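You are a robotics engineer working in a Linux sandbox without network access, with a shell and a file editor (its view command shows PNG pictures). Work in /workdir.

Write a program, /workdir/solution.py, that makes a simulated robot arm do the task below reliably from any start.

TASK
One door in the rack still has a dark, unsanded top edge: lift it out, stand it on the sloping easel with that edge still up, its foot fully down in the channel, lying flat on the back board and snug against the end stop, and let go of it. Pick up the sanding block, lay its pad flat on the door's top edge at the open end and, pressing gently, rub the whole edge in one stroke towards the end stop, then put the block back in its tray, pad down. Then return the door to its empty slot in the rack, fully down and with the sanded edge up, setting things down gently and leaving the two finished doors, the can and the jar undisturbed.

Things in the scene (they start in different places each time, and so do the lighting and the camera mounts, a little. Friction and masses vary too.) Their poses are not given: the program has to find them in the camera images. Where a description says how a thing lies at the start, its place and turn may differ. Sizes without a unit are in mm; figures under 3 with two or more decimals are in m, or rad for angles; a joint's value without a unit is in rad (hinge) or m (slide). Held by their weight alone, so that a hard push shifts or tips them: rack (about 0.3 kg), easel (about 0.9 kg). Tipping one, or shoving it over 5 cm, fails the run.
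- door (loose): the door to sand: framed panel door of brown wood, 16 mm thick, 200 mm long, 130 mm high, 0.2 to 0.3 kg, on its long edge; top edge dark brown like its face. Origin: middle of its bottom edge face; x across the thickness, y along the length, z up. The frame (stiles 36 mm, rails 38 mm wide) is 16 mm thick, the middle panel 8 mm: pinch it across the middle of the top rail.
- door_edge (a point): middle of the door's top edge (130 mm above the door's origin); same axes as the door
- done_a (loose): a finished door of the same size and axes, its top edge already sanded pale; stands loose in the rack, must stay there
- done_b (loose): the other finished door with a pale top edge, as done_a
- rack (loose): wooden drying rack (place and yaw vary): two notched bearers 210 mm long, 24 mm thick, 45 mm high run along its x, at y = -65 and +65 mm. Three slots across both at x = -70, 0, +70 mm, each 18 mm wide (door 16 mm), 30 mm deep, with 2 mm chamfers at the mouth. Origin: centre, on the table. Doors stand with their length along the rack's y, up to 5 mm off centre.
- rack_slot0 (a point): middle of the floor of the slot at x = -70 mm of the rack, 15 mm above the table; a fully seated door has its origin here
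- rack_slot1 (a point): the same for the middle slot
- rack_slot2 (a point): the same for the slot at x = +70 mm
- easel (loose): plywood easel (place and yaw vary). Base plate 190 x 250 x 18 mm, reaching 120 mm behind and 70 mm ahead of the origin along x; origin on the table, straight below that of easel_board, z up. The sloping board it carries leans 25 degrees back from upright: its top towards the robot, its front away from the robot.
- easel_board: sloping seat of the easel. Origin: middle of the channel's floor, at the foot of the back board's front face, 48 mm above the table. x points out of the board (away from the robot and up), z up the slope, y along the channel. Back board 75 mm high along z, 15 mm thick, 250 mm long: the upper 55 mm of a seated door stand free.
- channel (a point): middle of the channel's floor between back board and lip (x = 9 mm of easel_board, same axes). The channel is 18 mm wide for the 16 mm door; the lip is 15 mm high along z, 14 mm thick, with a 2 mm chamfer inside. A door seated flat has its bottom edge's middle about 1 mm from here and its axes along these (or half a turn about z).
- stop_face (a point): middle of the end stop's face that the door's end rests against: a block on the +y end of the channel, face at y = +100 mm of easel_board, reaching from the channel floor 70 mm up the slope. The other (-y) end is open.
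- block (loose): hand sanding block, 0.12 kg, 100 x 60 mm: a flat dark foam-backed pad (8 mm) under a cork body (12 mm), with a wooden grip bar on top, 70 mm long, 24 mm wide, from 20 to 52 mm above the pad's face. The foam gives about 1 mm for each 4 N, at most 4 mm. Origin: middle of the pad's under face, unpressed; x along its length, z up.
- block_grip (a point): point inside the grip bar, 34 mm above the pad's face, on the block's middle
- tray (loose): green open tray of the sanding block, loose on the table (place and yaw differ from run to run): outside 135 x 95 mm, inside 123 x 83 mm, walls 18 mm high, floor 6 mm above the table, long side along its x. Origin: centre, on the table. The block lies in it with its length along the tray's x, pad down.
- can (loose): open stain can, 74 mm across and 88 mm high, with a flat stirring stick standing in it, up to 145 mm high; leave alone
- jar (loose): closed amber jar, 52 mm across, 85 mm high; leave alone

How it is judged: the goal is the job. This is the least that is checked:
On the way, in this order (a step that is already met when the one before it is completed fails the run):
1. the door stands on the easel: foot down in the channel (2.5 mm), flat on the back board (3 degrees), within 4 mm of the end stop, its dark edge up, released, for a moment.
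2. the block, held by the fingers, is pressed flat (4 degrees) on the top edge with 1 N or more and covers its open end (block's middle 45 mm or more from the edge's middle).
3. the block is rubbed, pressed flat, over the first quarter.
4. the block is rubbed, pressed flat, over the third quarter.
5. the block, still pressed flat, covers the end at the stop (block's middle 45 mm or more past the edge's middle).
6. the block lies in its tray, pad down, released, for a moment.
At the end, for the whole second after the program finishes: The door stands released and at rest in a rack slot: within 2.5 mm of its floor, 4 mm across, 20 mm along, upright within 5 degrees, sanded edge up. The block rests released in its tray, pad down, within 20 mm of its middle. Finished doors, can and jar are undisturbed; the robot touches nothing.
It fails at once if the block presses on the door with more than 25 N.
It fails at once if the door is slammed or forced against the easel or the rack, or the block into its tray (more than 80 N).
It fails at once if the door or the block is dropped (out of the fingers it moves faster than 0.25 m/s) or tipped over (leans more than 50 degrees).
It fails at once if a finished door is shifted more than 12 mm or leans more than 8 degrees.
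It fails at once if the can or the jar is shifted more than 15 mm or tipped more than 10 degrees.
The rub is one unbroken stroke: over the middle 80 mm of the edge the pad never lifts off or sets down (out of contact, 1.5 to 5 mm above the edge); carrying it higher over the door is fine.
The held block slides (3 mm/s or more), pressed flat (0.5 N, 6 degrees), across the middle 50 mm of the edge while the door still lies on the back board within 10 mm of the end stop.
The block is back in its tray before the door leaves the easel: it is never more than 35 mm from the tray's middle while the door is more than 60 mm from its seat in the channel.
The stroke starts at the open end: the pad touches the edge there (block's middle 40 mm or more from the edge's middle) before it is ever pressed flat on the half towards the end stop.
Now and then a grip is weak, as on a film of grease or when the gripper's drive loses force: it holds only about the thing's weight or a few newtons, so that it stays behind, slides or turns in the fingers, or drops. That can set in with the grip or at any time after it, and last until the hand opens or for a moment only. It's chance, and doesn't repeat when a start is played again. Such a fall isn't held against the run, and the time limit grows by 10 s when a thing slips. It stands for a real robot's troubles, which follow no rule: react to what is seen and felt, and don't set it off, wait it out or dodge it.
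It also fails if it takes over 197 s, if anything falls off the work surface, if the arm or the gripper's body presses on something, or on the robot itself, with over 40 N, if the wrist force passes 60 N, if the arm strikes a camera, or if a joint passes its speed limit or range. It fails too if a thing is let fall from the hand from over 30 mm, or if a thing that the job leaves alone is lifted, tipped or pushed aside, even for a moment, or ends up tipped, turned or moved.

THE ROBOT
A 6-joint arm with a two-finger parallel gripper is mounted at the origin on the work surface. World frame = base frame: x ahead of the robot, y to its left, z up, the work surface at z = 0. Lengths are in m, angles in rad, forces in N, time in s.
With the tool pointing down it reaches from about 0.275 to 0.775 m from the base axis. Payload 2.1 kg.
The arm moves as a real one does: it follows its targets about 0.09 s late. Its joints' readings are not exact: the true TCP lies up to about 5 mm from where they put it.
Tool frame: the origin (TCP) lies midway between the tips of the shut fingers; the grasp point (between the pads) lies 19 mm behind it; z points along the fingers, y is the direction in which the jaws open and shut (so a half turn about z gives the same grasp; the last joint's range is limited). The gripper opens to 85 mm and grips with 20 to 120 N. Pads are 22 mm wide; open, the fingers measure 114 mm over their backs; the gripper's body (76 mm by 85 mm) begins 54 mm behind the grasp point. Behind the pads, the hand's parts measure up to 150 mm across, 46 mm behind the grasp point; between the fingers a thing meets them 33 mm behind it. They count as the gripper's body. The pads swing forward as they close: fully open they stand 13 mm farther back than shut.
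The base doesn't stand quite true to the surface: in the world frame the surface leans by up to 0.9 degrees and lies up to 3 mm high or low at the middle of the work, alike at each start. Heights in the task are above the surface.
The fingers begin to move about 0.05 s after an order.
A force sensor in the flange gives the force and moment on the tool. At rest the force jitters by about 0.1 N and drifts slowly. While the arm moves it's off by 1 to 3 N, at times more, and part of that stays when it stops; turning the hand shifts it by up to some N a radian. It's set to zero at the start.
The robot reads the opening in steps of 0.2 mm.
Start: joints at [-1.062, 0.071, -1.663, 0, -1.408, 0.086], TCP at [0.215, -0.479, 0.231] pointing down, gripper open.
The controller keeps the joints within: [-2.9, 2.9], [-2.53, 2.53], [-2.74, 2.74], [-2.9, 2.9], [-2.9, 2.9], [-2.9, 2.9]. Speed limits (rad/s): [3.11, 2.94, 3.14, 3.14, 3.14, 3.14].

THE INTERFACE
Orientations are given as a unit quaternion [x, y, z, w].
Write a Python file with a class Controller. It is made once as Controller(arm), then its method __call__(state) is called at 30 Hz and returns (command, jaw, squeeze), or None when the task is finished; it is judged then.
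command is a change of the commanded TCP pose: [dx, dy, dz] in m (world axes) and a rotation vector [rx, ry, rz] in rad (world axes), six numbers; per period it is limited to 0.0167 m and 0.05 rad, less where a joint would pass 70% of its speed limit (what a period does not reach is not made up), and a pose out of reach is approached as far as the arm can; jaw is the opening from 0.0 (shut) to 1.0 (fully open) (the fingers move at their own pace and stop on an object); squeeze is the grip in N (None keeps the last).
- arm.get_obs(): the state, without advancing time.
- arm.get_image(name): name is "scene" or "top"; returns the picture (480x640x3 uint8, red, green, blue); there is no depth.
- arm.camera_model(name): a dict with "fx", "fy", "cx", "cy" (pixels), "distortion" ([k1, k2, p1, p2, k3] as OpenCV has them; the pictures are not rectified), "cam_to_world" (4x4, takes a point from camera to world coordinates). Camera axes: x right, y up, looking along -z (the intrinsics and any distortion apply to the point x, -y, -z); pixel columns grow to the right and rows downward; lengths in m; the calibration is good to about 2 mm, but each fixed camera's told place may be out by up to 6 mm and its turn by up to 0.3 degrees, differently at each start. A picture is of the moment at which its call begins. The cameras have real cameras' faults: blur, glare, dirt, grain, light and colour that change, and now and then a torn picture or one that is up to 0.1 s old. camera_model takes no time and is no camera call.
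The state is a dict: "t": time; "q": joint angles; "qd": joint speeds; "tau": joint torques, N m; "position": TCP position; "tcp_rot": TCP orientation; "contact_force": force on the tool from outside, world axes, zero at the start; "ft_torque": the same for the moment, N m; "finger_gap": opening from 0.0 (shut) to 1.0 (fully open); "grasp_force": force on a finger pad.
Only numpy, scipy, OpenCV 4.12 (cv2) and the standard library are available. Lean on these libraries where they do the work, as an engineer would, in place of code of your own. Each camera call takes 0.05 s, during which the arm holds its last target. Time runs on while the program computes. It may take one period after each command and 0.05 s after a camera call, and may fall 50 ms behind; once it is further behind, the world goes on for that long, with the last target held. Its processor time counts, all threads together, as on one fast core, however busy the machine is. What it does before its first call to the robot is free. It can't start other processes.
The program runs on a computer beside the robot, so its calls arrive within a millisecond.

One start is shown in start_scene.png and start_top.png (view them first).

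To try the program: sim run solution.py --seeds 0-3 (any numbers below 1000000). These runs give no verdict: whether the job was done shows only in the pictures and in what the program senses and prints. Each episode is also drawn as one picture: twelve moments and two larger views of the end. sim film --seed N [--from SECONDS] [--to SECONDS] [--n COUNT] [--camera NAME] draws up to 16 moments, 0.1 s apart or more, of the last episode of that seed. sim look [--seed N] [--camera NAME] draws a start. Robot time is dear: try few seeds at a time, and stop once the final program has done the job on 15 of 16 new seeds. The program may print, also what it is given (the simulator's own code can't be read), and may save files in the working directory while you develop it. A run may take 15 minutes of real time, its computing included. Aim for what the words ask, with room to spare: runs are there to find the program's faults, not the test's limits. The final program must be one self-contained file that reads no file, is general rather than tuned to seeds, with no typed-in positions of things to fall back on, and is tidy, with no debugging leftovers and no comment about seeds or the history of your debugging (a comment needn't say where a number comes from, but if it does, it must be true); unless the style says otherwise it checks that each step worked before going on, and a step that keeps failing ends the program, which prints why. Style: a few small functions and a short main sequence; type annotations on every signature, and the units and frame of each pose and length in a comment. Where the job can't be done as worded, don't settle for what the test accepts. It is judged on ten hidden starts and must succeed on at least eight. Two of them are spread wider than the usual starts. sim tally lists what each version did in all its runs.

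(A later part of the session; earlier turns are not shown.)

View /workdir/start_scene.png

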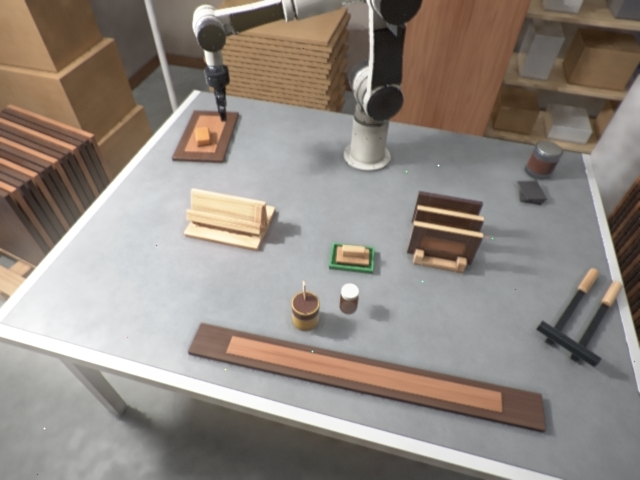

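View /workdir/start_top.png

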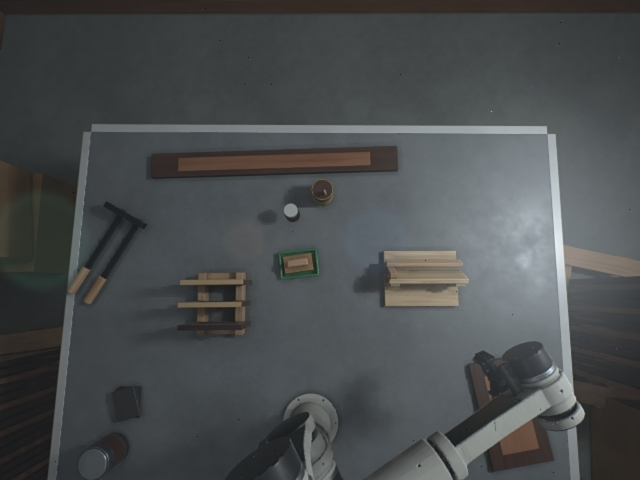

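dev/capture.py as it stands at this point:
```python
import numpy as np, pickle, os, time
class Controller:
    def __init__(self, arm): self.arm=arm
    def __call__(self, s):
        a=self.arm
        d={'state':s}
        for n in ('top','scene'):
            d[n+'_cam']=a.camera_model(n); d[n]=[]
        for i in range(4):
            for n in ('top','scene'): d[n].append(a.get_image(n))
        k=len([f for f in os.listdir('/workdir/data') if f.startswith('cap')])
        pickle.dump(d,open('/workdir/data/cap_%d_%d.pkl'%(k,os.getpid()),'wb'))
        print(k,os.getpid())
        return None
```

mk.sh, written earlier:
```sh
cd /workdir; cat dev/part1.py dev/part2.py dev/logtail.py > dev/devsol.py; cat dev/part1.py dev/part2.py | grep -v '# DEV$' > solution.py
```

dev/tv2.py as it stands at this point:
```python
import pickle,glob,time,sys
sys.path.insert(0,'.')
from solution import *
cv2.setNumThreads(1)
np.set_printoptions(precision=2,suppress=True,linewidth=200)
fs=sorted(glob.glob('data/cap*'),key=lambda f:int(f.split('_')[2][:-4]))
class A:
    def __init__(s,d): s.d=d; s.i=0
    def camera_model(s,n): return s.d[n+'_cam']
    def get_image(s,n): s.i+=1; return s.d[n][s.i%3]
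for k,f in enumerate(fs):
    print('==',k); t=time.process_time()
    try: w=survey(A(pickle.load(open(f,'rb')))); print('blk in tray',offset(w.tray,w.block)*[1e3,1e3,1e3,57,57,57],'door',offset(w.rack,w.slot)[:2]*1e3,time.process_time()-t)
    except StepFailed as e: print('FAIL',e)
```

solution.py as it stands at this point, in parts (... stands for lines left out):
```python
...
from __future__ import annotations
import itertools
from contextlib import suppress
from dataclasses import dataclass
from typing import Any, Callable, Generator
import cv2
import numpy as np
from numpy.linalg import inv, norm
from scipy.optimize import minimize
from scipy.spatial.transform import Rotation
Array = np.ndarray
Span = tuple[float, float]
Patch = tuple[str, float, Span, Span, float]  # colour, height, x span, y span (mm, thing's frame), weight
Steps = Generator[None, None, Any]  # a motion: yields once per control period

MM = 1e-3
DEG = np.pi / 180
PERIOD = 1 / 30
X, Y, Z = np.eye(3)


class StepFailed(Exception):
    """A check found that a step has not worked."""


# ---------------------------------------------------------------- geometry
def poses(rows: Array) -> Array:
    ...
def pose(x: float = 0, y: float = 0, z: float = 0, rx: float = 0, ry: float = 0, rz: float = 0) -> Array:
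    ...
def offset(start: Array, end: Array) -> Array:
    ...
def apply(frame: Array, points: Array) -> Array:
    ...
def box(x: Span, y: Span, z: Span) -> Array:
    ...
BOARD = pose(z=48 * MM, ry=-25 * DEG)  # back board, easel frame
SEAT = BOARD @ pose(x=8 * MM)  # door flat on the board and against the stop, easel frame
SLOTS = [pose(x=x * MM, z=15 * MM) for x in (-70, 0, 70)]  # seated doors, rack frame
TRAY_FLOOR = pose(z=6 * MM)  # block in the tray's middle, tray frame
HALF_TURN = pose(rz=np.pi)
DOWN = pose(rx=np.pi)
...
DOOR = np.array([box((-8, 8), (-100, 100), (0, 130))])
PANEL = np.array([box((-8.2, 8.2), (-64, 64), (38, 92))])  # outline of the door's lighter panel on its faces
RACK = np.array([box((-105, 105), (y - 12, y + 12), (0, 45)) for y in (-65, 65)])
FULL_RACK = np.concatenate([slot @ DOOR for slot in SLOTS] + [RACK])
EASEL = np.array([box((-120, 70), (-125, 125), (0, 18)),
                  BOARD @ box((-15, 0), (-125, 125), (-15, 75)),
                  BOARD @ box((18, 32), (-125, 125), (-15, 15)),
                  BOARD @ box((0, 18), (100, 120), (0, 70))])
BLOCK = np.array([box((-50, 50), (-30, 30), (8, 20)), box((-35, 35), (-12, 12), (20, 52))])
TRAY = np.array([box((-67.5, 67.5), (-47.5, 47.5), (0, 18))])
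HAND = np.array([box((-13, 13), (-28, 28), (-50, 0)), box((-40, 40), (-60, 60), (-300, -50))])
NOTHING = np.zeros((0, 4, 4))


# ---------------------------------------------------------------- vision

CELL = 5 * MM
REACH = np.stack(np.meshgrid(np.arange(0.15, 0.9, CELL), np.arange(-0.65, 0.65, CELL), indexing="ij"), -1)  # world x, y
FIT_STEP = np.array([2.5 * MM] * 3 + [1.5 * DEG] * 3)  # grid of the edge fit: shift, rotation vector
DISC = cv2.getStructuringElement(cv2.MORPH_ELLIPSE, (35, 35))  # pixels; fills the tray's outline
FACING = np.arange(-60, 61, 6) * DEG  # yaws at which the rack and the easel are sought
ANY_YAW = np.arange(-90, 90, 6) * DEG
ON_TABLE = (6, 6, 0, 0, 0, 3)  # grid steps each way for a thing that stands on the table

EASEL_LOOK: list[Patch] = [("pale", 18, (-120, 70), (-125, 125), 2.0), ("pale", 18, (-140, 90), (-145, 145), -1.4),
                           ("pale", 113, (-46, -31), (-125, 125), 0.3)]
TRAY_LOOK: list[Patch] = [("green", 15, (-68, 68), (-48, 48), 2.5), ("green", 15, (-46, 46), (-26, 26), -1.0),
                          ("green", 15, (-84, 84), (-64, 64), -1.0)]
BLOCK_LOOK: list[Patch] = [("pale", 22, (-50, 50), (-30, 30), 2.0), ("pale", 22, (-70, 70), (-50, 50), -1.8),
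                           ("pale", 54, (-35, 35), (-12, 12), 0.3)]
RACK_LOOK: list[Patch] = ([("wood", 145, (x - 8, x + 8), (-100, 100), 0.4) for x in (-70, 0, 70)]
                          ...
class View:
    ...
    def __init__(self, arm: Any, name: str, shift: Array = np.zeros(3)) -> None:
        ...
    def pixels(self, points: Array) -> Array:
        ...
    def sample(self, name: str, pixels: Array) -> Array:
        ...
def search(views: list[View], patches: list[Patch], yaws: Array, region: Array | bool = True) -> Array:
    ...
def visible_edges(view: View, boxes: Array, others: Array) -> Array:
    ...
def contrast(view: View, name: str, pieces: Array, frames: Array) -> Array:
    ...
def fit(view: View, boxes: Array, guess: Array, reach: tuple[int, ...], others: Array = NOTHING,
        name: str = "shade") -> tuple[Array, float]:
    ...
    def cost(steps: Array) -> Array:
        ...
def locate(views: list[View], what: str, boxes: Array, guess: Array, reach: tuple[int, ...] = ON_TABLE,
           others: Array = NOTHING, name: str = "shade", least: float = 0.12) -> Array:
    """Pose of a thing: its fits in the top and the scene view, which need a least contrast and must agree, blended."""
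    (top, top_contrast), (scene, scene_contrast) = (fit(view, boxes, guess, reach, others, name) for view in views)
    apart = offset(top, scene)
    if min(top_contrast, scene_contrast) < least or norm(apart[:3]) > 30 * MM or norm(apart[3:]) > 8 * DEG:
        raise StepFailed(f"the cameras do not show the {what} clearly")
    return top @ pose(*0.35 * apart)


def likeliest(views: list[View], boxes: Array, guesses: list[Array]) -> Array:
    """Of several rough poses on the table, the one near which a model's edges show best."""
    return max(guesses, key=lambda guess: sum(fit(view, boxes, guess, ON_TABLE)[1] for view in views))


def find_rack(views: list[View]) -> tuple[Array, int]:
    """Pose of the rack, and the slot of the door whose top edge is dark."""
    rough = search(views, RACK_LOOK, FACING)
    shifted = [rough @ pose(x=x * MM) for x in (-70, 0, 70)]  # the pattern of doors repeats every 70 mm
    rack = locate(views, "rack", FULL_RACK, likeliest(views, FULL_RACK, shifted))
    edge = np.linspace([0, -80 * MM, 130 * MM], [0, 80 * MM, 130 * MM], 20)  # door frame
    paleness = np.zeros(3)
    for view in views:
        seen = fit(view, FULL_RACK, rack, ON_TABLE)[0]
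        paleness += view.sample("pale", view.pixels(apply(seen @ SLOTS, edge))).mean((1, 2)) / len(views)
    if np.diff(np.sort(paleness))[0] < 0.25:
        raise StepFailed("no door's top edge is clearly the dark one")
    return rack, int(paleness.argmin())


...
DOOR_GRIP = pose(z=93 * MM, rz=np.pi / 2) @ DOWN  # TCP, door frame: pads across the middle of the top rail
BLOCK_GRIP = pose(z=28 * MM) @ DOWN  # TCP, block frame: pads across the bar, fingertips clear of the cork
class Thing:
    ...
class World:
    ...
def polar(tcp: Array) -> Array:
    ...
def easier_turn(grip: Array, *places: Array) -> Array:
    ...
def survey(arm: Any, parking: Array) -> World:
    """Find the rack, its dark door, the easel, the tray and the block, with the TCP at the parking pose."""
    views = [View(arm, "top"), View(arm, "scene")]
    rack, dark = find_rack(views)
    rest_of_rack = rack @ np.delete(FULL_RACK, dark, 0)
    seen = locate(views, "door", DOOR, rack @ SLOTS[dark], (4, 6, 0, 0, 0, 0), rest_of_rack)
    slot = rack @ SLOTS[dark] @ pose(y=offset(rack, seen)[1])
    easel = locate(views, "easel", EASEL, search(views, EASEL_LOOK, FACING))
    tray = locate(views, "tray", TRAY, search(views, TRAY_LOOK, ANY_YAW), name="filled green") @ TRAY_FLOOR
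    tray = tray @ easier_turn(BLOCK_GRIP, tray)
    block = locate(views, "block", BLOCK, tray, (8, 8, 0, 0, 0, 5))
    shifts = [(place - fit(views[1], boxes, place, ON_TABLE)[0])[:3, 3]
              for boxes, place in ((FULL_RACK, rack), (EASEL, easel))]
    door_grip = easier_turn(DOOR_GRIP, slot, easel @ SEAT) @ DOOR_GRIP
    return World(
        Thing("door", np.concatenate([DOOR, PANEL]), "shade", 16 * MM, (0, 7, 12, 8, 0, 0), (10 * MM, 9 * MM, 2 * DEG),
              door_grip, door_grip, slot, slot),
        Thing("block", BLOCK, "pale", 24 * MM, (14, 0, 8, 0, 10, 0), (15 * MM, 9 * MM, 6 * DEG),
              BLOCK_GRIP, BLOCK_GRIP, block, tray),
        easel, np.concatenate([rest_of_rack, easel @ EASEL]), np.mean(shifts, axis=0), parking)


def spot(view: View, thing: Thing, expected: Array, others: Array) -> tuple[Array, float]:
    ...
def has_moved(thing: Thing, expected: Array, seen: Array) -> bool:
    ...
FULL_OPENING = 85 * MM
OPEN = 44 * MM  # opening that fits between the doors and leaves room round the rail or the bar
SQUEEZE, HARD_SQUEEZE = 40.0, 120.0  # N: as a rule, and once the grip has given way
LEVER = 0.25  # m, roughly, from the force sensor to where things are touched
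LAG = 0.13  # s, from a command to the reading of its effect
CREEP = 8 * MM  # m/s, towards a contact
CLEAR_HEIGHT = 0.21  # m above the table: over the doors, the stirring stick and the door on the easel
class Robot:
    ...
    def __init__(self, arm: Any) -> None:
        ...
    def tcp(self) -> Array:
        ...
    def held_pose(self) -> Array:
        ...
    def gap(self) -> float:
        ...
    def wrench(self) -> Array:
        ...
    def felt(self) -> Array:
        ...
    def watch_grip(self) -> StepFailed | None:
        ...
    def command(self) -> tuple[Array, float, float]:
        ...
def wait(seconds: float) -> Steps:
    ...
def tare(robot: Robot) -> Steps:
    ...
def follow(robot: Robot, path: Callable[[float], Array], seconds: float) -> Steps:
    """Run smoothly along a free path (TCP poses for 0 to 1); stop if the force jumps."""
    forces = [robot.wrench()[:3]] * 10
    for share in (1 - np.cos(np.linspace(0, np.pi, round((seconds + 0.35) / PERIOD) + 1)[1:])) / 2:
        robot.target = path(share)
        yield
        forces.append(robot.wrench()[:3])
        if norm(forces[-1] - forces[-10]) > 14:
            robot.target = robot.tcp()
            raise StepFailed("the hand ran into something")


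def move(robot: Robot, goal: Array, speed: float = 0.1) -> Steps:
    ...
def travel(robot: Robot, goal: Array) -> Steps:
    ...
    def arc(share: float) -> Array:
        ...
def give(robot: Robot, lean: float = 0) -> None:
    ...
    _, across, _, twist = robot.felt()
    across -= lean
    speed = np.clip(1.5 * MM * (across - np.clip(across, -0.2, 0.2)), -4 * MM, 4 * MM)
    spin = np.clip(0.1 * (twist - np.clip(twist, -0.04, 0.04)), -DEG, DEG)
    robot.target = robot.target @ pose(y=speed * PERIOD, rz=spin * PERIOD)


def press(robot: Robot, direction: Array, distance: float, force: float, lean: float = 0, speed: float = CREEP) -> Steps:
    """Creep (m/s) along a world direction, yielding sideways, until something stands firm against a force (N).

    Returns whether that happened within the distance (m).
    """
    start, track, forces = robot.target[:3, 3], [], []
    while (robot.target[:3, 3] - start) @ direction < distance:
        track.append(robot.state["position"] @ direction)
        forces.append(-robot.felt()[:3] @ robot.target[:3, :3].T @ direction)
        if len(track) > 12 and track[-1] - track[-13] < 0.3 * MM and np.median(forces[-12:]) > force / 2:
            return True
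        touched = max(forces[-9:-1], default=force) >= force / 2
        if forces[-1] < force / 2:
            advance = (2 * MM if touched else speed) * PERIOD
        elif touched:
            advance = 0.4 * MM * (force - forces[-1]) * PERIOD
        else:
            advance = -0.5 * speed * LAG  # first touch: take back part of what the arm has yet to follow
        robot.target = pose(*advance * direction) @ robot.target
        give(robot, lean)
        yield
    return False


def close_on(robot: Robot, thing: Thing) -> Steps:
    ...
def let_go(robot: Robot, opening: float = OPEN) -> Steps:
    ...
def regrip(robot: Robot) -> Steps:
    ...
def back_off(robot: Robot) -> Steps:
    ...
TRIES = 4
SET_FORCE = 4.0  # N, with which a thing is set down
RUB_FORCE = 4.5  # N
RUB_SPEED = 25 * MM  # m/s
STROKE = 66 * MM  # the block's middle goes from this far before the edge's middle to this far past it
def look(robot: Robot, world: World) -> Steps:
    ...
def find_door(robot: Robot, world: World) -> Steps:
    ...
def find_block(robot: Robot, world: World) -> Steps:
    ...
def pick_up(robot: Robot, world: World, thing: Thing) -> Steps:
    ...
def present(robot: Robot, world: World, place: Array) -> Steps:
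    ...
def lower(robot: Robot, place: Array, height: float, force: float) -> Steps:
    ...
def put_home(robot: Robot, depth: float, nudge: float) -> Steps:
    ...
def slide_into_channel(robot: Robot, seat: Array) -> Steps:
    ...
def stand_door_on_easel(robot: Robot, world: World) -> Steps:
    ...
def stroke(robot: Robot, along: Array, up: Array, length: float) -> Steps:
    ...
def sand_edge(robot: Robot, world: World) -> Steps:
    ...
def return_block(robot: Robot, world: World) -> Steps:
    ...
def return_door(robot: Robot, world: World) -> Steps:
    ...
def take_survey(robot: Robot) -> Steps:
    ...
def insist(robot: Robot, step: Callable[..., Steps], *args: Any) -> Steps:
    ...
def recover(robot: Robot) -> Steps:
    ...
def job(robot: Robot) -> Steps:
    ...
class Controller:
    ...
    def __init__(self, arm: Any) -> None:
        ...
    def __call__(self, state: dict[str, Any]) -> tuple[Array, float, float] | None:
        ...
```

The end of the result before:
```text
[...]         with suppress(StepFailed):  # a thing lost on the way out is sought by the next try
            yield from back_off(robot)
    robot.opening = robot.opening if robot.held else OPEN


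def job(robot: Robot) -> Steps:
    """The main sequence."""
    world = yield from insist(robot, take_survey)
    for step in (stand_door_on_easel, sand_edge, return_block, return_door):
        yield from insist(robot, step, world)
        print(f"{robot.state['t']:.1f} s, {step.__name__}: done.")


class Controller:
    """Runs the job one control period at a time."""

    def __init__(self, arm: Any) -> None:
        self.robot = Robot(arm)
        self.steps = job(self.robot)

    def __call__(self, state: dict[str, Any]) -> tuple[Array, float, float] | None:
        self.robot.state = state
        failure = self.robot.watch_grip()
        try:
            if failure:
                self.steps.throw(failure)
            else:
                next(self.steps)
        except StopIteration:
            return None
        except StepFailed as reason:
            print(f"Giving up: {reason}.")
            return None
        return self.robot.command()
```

```bash
cd /workdir; python3 - <<'E'
def edit(p,pairs):
    s=open(p).read()
    for a,b in pairs:
        assert a in s,a
        s=s.replace(a,b)
    open(p,'w').write(s)
edit('dev/part1.py',[("X, Y, Z = np.eye(3)\n",""),("norm(apart[:3]) > 30 * MM","norm(apart[:3]) > 40 * MM"),
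('''def find_rack(views: list[View]) -> tuple[Array, int]:
    """Pose of the rack, and the slot of the door whose top edge is dark."""''','''def find_rack(views: list[View]) -> tuple[Array, int, float]:
    """Pose of the rack, the slot of the door whose top edge is dark, and that door's shift (m) along the slot."""'''),
('''    paleness = np.zeros(3)
    for view in views:
        seen = fit(view, FULL_RACK, rack, ON_TABLE)[0]
        paleness += view.sample("pale", view.pixels(apply(seen @ SLOTS, edge))).mean((1, 2)) / len(views)
''','''    sightings = [(view, fit(view, FULL_RACK, rack, ON_TABLE)[0]) for view in views]
    paleness = np.mean([view.sample("pale", view.pixels(apply(seen @ SLOTS, edge))) for view, seen in sightings],
                       axis=(0, 2, 3))
'''),
('''    return rack, int(paleness.argmin())
''','''    dark = int(paleness.argmin())
    others = np.delete(FULL_RACK, dark, 0)
    shifts = [offset(seen, fit(view, DOOR, seen @ SLOTS[dark], (0, 3, 0, 0, 0, 0), seen @ others)[0])[1]
              for view, seen in sightings]
    return rack, dark, float(np.mean(shifts))
'''),
('''           others: Array = NOTHING, name: str = "shade", least: float = 0.12) -> Array:''','''           name: str = "shade", least: float = 0.12) -> Array:'''),
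("(fit(view, boxes, guess, reach, others, name) for view in views)","(fit(view, boxes, guess, reach, name=name) for view in views)"),
("CELL = 5 * MM\nREACH = np.stack(np.meshgrid(np.arange(0.15, 0.9, CELL), np.arange(-0.65, 0.65, CELL), indexing=\"ij\"), -1)  # world x, y","CELL = 5 * MM\nREACH = np.dstack(np.mgrid[0.15:0.9:CELL, -0.65:0.65:CELL])  # m, world x and y: the grid on which things are sought"),
])
edit('dev/part2.py',[('''    rack, dark = find_rack(views)
    rest_of_rack = rack @ np.delete(FULL_RACK, dark, 0)
    seen = locate(views, "door", DOOR, rack @ SLOTS[dark], (4, 6, 0, 0, 0, 0), rest_of_rack)
    slot = rack @ SLOTS[dark] @ pose(y=offset(rack, seen)[1])
''','''    rack, dark, along = find_rack(views)
    slot = rack @ SLOTS[dark] @ pose(y=along)
'''),
("easel, np.concatenate([rest_of_rack, easel @ EASEL]), np.mean","easel, np.concatenate([rack @ np.delete(FULL_RACK, dark, 0), easel @ EASEL]), np.mean"),
("if norm(forces[-1] - forces[-10]) > 14:","if norm(forces[-1] - forces[-10]) > 14 and norm(forces[-1]) > 10:"),
("force: float, lean: float = 0, speed: float = CREEP) -> Steps:","force: float, lean: float = 0,\n          speed: float = CREEP) -> Steps:"),
])
s=open('dev/tv2.py').read()
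s=s[:s.index('for k,f in')]+'''for k,f in enumerate(fs):
    w=survey(A(pickle.load(open(f,'rb'))),np.eye(4)); print(k,w.door.home[:2,3]*1e3,w.easel[:2,3]*1e3,offset(w.block.home,w.block.rest)[[0,1,5]]*[1e3,1e3,57])
'''
open('dev/tv2.py','w').write(s)
E
sh dev/mk.sh; awk 'length>120' solution.py; OMP_NUM_THREADS=1 python3 dev/tv2.py && time sim run solution.py --seeds 200-207
```

```text
0 [420.15 288.  ] [ 635.54 -306.42] [4.22 1.72 2.86]
1 [504.83 207.43] [ 634.85 -243.6 ] [1.75 5.28 2.76]
2 [530.03 342.01] [ 659.67 -228.99] [5.11 3.72 2.6 ]
3 [515.74 331.89] [ 524.77 -395.43] [-4.98  3.89 -1.4 ]
4 [457.91 213.92] [ 518.54 -311.66] [-3.84  0.47 -0.21]
5 [499.02 328.57] [ 661.84 -199.47] [-1.22  3.74  0.04]
6 [681.27 223.37] [ 518.99 -349.09] [5.31 3.63 1.42]
7 [366.24 256.34] [ 566.27 -182.65] [ 1.97 -4.52  0.9 ]
8 [350.96 268.87] [ 537.61 -290.41] [-0.84 -1.17 -2.32]
9 [637.53 326.42] [ 529.05 -220.22] [-6.57 -6.91  2.94]
10 [576.15 328.55] [ 558.54 -380.73] [ 6.71  0.66 -1.17]
11 [483.97 368.83] [ 534.13 -387.1 ] [-1.4   0.85  2.47]
12 [349.98 336.76] [ 519.85 -348.09] [6.64 3.85 2.71]
13 [365.43 422.33] [ 551.51 -210.71] [-0.61 -2.3  -1.8 ]
14 [453.69 185.13] [ 493.74 -366.14] [ 1.41 -1.99 -3.29]
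15 [384.65 197.33] [ 524.99 -254.9 ] [ 1.34 -6.96  2.32]
seed 200: ran (105.35 s, 4.0 s of it while the program computed)
  peaks (forces smoothed over 0.04 s; joint_speed as a share of its limit): {'wrist_N': 5.88, 'joint_speed': 0.4}
  printed:
    35.8 s, stand_door_on_easel: done.
    64.1 s, sand_edge: done.
    74.5 s, return_block: done.
    103.6 s, return_door: done.
seed 201: ran (96.57 s, 3.86 s of it while the program computed)
  peaks (forces smoothed over 0.04 s; joint_speed as a share of its limit): {'wrist_N': 6.51, 'joint_speed': 0.25}
  printed:
    34.0 s, stand_door_on_easel: done.
    59.3 s, sand_edge: done.
    70.0 s, return_block: done.
    95.0 s, return_door: done.
seed 202: ran (99.07 s, 4.12 s of it while the program computed)
  peaks (forces smoothed over 0.04 s; joint_speed as a share of its limit): {'wrist_N': 6.65, 'joint_speed': 0.29}
  printed:
    34.7 s, stand_door_on_easel: done.
    60.7 s, sand_edge: done.
    71.6 s, return_block: done.
    97.4 s, return_door: done.
seed 203: ran (98.1 s, 3.15 s of it while the program computed)
  peaks (forces smoothed over 0.04 s; joint_speed as a share of its limit): {'wrist_N': 4.58, 'joint_speed': 0.33}
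  printed:
    33.8 s, stand_door_on_easel: done.
    59.8 s, sand_edge: done.
    71.9 s, return_block: done.
    96.4 s, return_door: done.
seed 204: ran (112.42 s, 3.41 s of it while the program computed)
  peaks (forces smoothed over 0.04 s; joint_speed as a share of its limit): {'wrist_N': 6.77, 'joint_speed': 0.29}
  printed:
    34.8 s, stand_door_on_easel: done.
    45.8 s, sand_edge: the grip on the block is weak.
    72.1 s, sand_edge: done.
    84.1 s, return_block: done.
    110.9 s, return_door: done.
seed 205: ran (98.54 s, 3.26 s of it while the program computed)
  peaks (forces smoothed over 0.04 s; joint_speed as a share of its limit): {'wrist_N': 6.42, 'joint_speed': 0.37}
  printed:
    33.8 s, stand_door_on_easel: done.
    60.0 s, sand_edge: done.
    71.2 s, return_block: done.
    96.9 s, return_door: done.
seed 206: ran (123.03 s, 3.22 s of it while the program computed)
  peaks (forces smoothed over 0.04 s; joint_speed as a share of its limit): {'wrist_N': 7.02, 'joint_speed': 0.26}
  printed:
    34.2 s, stand_door_on_easel: done.
    53.6 s, sand_edge: the grip on the block is weak.
    80.9 s, sand_edge: done.
    94.0 s, return_block: done.
    121.2 s, return_door: done.
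seed 207: ran (99.01 s, 3.46 s of it while the program computed)
  peaks (forces smoothed over 0.04 s; joint_speed as a share of its limit): {'wrist_N': 7.43, 'joint_speed': 0.28}
  printed:
    36.1 s, stand_door_on_easel: done.
    61.2 s, sand_edge: done.
    71.6 s, return_block: done.
    97.2 s, return_door: done.
seed 200 drawn, picture: /workdir/pics/film_47_200.png
seed 201 drawn, picture: /workdir/pics/film_47_201.png
seed 202 drawn, picture: /workdir/pics/film_47_202.png
seed 203 drawn, picture: /workdir/pics/film_47_203.png
seed 204 drawn, picture: /workdir/pics/film_47_204.png
seed 205 drawn, picture: /workdir/pics/film_47_205.png
seed 206 drawn, picture: /workdir/pics/film_47_206.png
seed 207 drawn, picture: /workdir/pics/film_47_207.png
8 run

real	9m19.160s
user	0m0.081s
sys	0m0.021s
```

```bash
cd /workdir; time sim run solution.py --seeds 208-215 | grep -v ': done.$' ; sim tally; cat > dev/ends.py <<'E'
import cv2,glob,sys,numpy as np
ims=[]
for s in sys.argv[2:]:
    im=cv2.imread(sorted(glob.glob('pics/film_*_%s.png'%s))[-1]); a=cv2.resize(np.hstack([im[675+140:675+330,130:470],im[675+140:675+330,740:1080]]),None,fx=1.4,fy=1.4,interpolation=cv2.INTER_CUBIC)
    cv2.putText(a,s,(5,20),0,.7,(0,255,255),2); ims.append(a)
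cv2.imwrite(sys.argv[1],np.vstack([np.hstack(ims[i:i+2]) for i in range(0,len(ims),2)]))
E
python3 dev/ends.py pics/e1.png $(seq 200 207); python3 dev/ends.py pics/e2.png $(seq 208 215)
```

View /workdir/pics/e1.png

View /workdir/pics/e2.png

```text
seed 208: ran (97.08 s, 2.97 s of it while the program computed)
  peaks (forces smoothed over 0.04 s; joint_speed as a share of its limit): {'wrist_N': 8.06, 'joint_speed': 0.33}
  printed:
seed 209: ran (10.67 s, 6.27 s of it while the program computed)
  peaks (forces smoothed over 0.04 s; joint_speed as a share of its limit): {'wrist_N': 0.1, 'joint_speed': 0.0}
  printed:
    0.1 s, take_survey: the cameras do not show the tray clearly.
    2.1 s, take_survey: the cameras do not show the tray clearly.
    4.2 s, take_survey: the cameras do not show the tray clearly.
    6.7 s, take_survey: the cameras do not show the tray clearly.
    Giving up: take_survey failed 4 times, last because the cameras do not show the tray clearly.
seed 210: ran (103.17 s, 3.12 s of it while the program computed)
  peaks (forces smoothed over 0.04 s; joint_speed as a share of its limit): {'wrist_N': 5.07, 'joint_speed': 0.26}
  printed:
seed 211: ran (96.01 s, 3.36 s of it while the program computed)
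  peaks (forces smoothed over 0.04 s; joint_speed as a share of its limit): {'wrist_N': 7.53, 'joint_speed': 0.31}
  printed:
seed 212: ran (95.34 s, 3.16 s of it while the program computed)
  peaks (forces smoothed over 0.04 s; joint_speed as a share of its limit): {'wrist_N': 7.47, 'joint_speed': 0.29}
  printed:
seed 213: ran (98.05 s, 3.17 s of it while the program computed)
  peaks (forces smoothed over 0.04 s; joint_speed as a share of its limit): {'wrist_N': 5.6, 'joint_speed': 0.38}
  printed:
seed 214: ran (105.08 s, 2.97 s of it while the program computed)
  peaks (forces smoothed over 0.04 s; joint_speed as a share of its limit): {'wrist_N': 6.12, 'joint_speed': 0.27}
  printed:
    The grip on the block gave way: gripping it afresh.
seed 215: ran (109.64 s, 3.62 s of it while the program computed)
  peaks (forces smoothed over 0.04 s; joint_speed as a share of its limit): {'wrist_N': 9.0, 'joint_speed': 0.29}
  printed:
    42.9 s, sand_edge: the grip on the block is weak.
seed 208 drawn, picture: /workdir/pics/film_55_208.png
seed 209 drawn, picture: /workdir/pics/film_55_209.png
seed 210 drawn, picture: /workdir/pics/film_55_210.png
seed 211 drawn, picture: /workdir/pics/film_55_211.png
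seed 212 drawn, picture: /workdir/pics/film_55_212.png
seed 213 drawn, picture: /workdir/pics/film_55_213.png
seed 214 drawn, picture: /workdir/pics/film_55_214.png
seed 215 drawn, picture: /workdir/pics/film_55_215.png
8 run
version 1, dev/capture.py: 2 runs, on seeds 0-1; peak wrist force 0 N, highest fall 0 mm
version 2, dev/capture.py: 14 runs, on seeds 2-15; peak wrist force 0 N, highest fall 0 mm
version 3, dev/probe.py: 1 runs, on seeds 0; peak wrist force 55 N, highest fall 0 mm
version 4, dev/probe.py: 1 runs, on seeds 0; peak wrist force 29 N, highest fall 0 mm
version 5, dev/devsol.py: 5 runs, on seeds 0-4; peak wrist force 6 N, highest fall 0 mm
version 6, dev/devsol.py: 4 runs, on seeds 3-6; peak wrist force 14 N, highest fall 0 mm
version 7, dev/injsol.py: 4 runs, on seeds 7-10; peak wrist force 12 N, highest fall 0 mm
version 8, dev/devsol.py: 8 runs, on seeds 100-107; peak wrist force 11 N, highest fall 0 mm
version 9, solution.py as it stands: 16 runs, on seeds 200-215; peak wrist force 9 N, highest fall 0 mm

real	8m46.027s
user	0m0.105s
sys	0m0.031s
```

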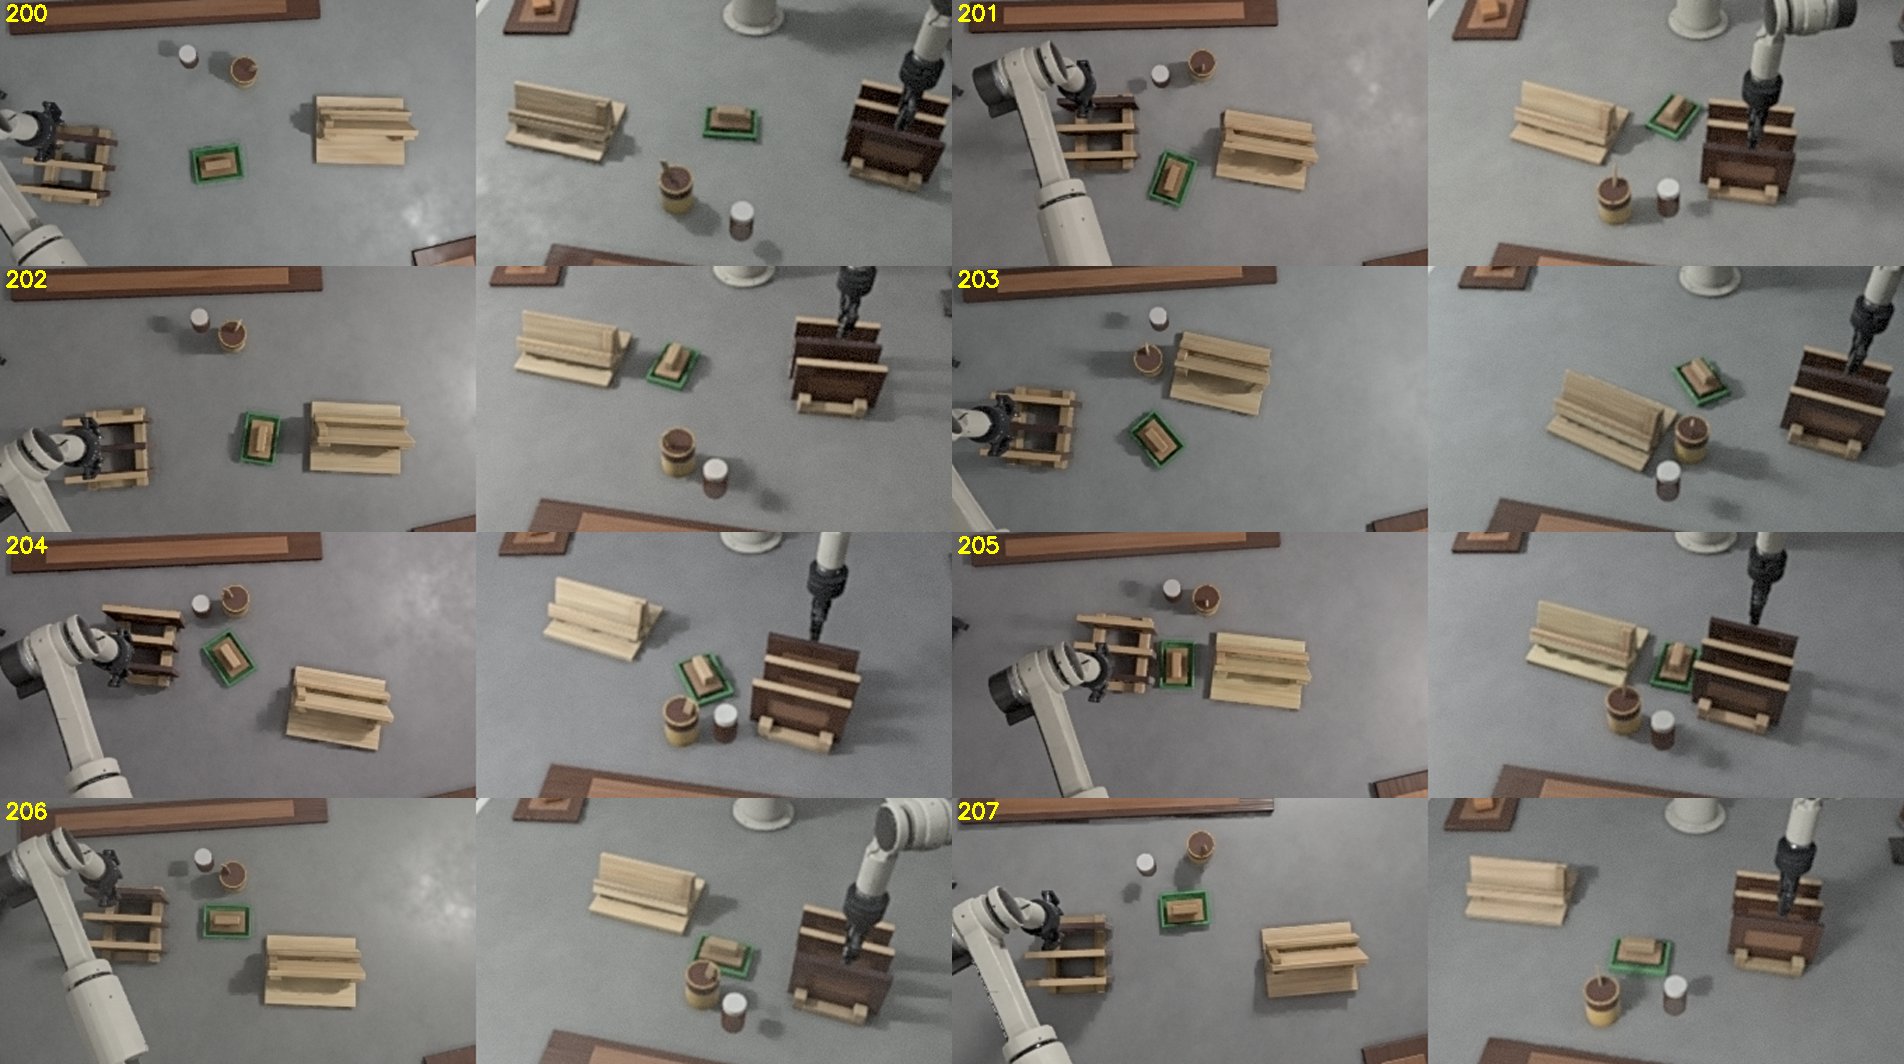

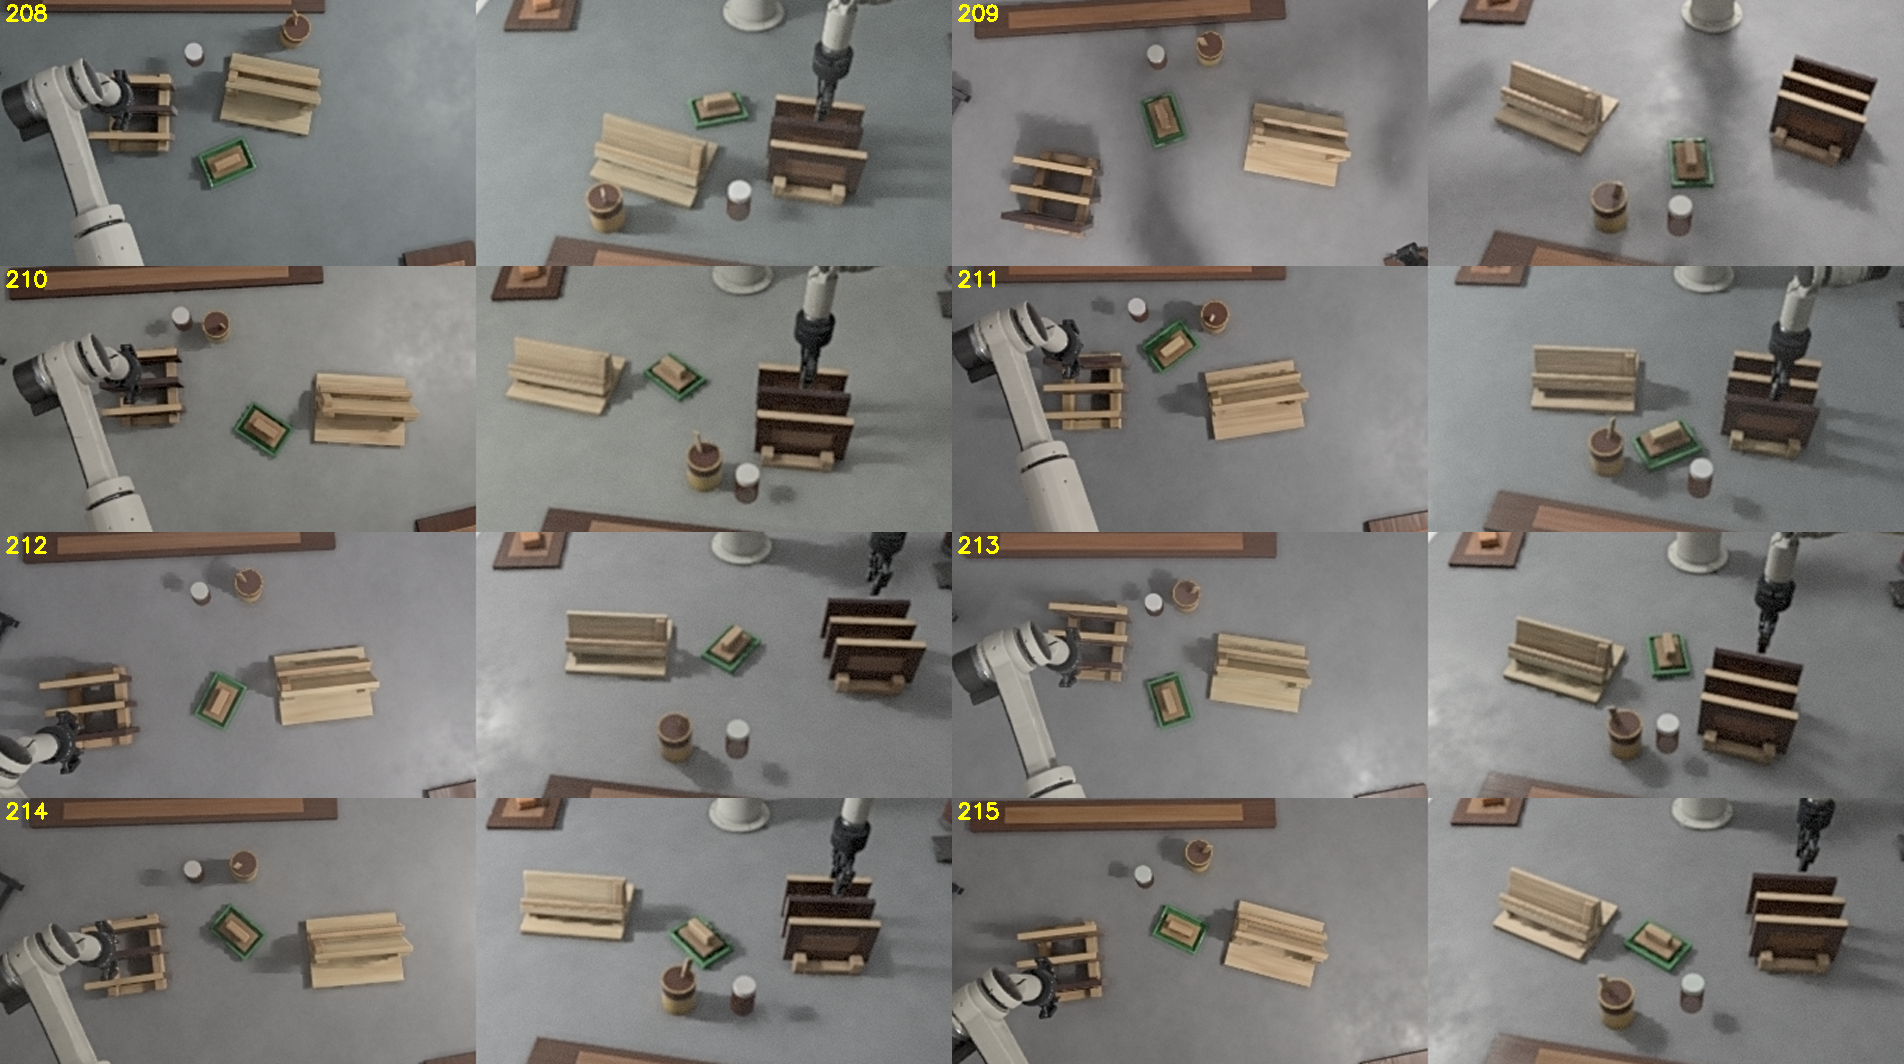

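```bash
cd /workdir; sim run dev/capture.py --seeds 209 | tail -2; cat > dev/t209.py <<'E'
exec(open('dev/tv2.py').read().split('for k,f in')[0])
import solution
def show(views,what,boxes,guess,reach=ON_TABLE,name='shade',least=0):
    r=[fit(v,boxes,guess,reach,name=name) for v in views]; print('  ',what,'%.3f %.3f'%(r[0][1],r[1][1]),offset(r[0][0],r[1][0])[[0,1,5]]*[1e3,1e3,57],end='|')
    return r[0][0]@pose(*.35*offset(r[0][0],r[1][0]))
solution.locate=show
for f in sorted(glob.glob('data/cap*'),key=os.path.getmtime)[-1:]+fs[:6]:
    w=survey(A(pickle.load(open(f,'rb'))),np.eye(4)); print(offset(w.block.home,w.block.rest)[[0,1,5]]*[1e3,1e3,57])
E
sed -i '1i import os' dev/t209.py; OMP_NUM_THREADS=1 python3 dev/t209.py
```

```text
    16 32416
1 run
   rack 0.555 0.415 [-8.92 11.64  0.6 ]|   easel 0.531 0.291 [-5.79  6.88  0.13]|   tray 0.334 0.079 [-2.91 11.11 -0.01]|   block 0.605 0.196 [-0.96  9.33  0.39]|[ 4.75 -2.65  2.06]
   rack 0.463 0.498 [-14.08  -2.27  -0.55]|   easel 0.510 0.351 [-15.    -2.96   0.25]|   tray 0.266 0.212 [-9.4  -8.9  -1.16]|   block 0.528 0.478 [-10.28  -5.55  -1.2 ]|[4.22 1.72 2.86]
   rack 0.530 0.457 [10.33 -9.48  0.02]|   easel 0.573 0.360 [12.53 -4.88 -0.27]|   tray 0.377 0.219 [11.38 -7.58 -1.38]|   block 0.749 0.507 [14.55 -7.57  2.75]|[1.75 5.28 2.76]
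   rack 0.600 0.535 [-3.57  1.11 -0.19]|   easel 0.583 0.439 [-3.48  8.18  0.05]|   tray 0.348 0.244 [-5.08  1.03 -1.65]|   block 0.739 0.534 [-6.06  4.01 -0.91]|[5.11 3.72 2.6 ]
   rack 0.547 0.514 [ 0.96 -4.13  0.02]|   easel 0.547 0.395 [ 3.03 -4.16  0.55]|   tray 0.316 0.239 [ 5.54 -4.34 -0.02]|   block 0.637 0.489 [ 4.65  2.27 -0.15]|[-4.98  3.89 -1.4 ]
   rack 0.572 0.511 [-2.14  0.83  0.29]|   easel 0.515 0.350 [ 1.76 -0.95  0.54]|   tray 0.302 0.224 [-0.27 -1.66  0.08]|   block 0.666 0.510 [ 0.96  0.98 -0.43]|[-3.84  0.47 -0.21]
   rack 0.589 0.502 [ 5.65  1.85 -0.05]|   easel 0.525 0.442 [2.39 4.65 0.29]|   tray 0.345 0.278 [2.67 3.96 0.3 ]|   block 0.691 0.518 [4.84 4.67 0.85]|[-1.22  3.74  0.04]
```

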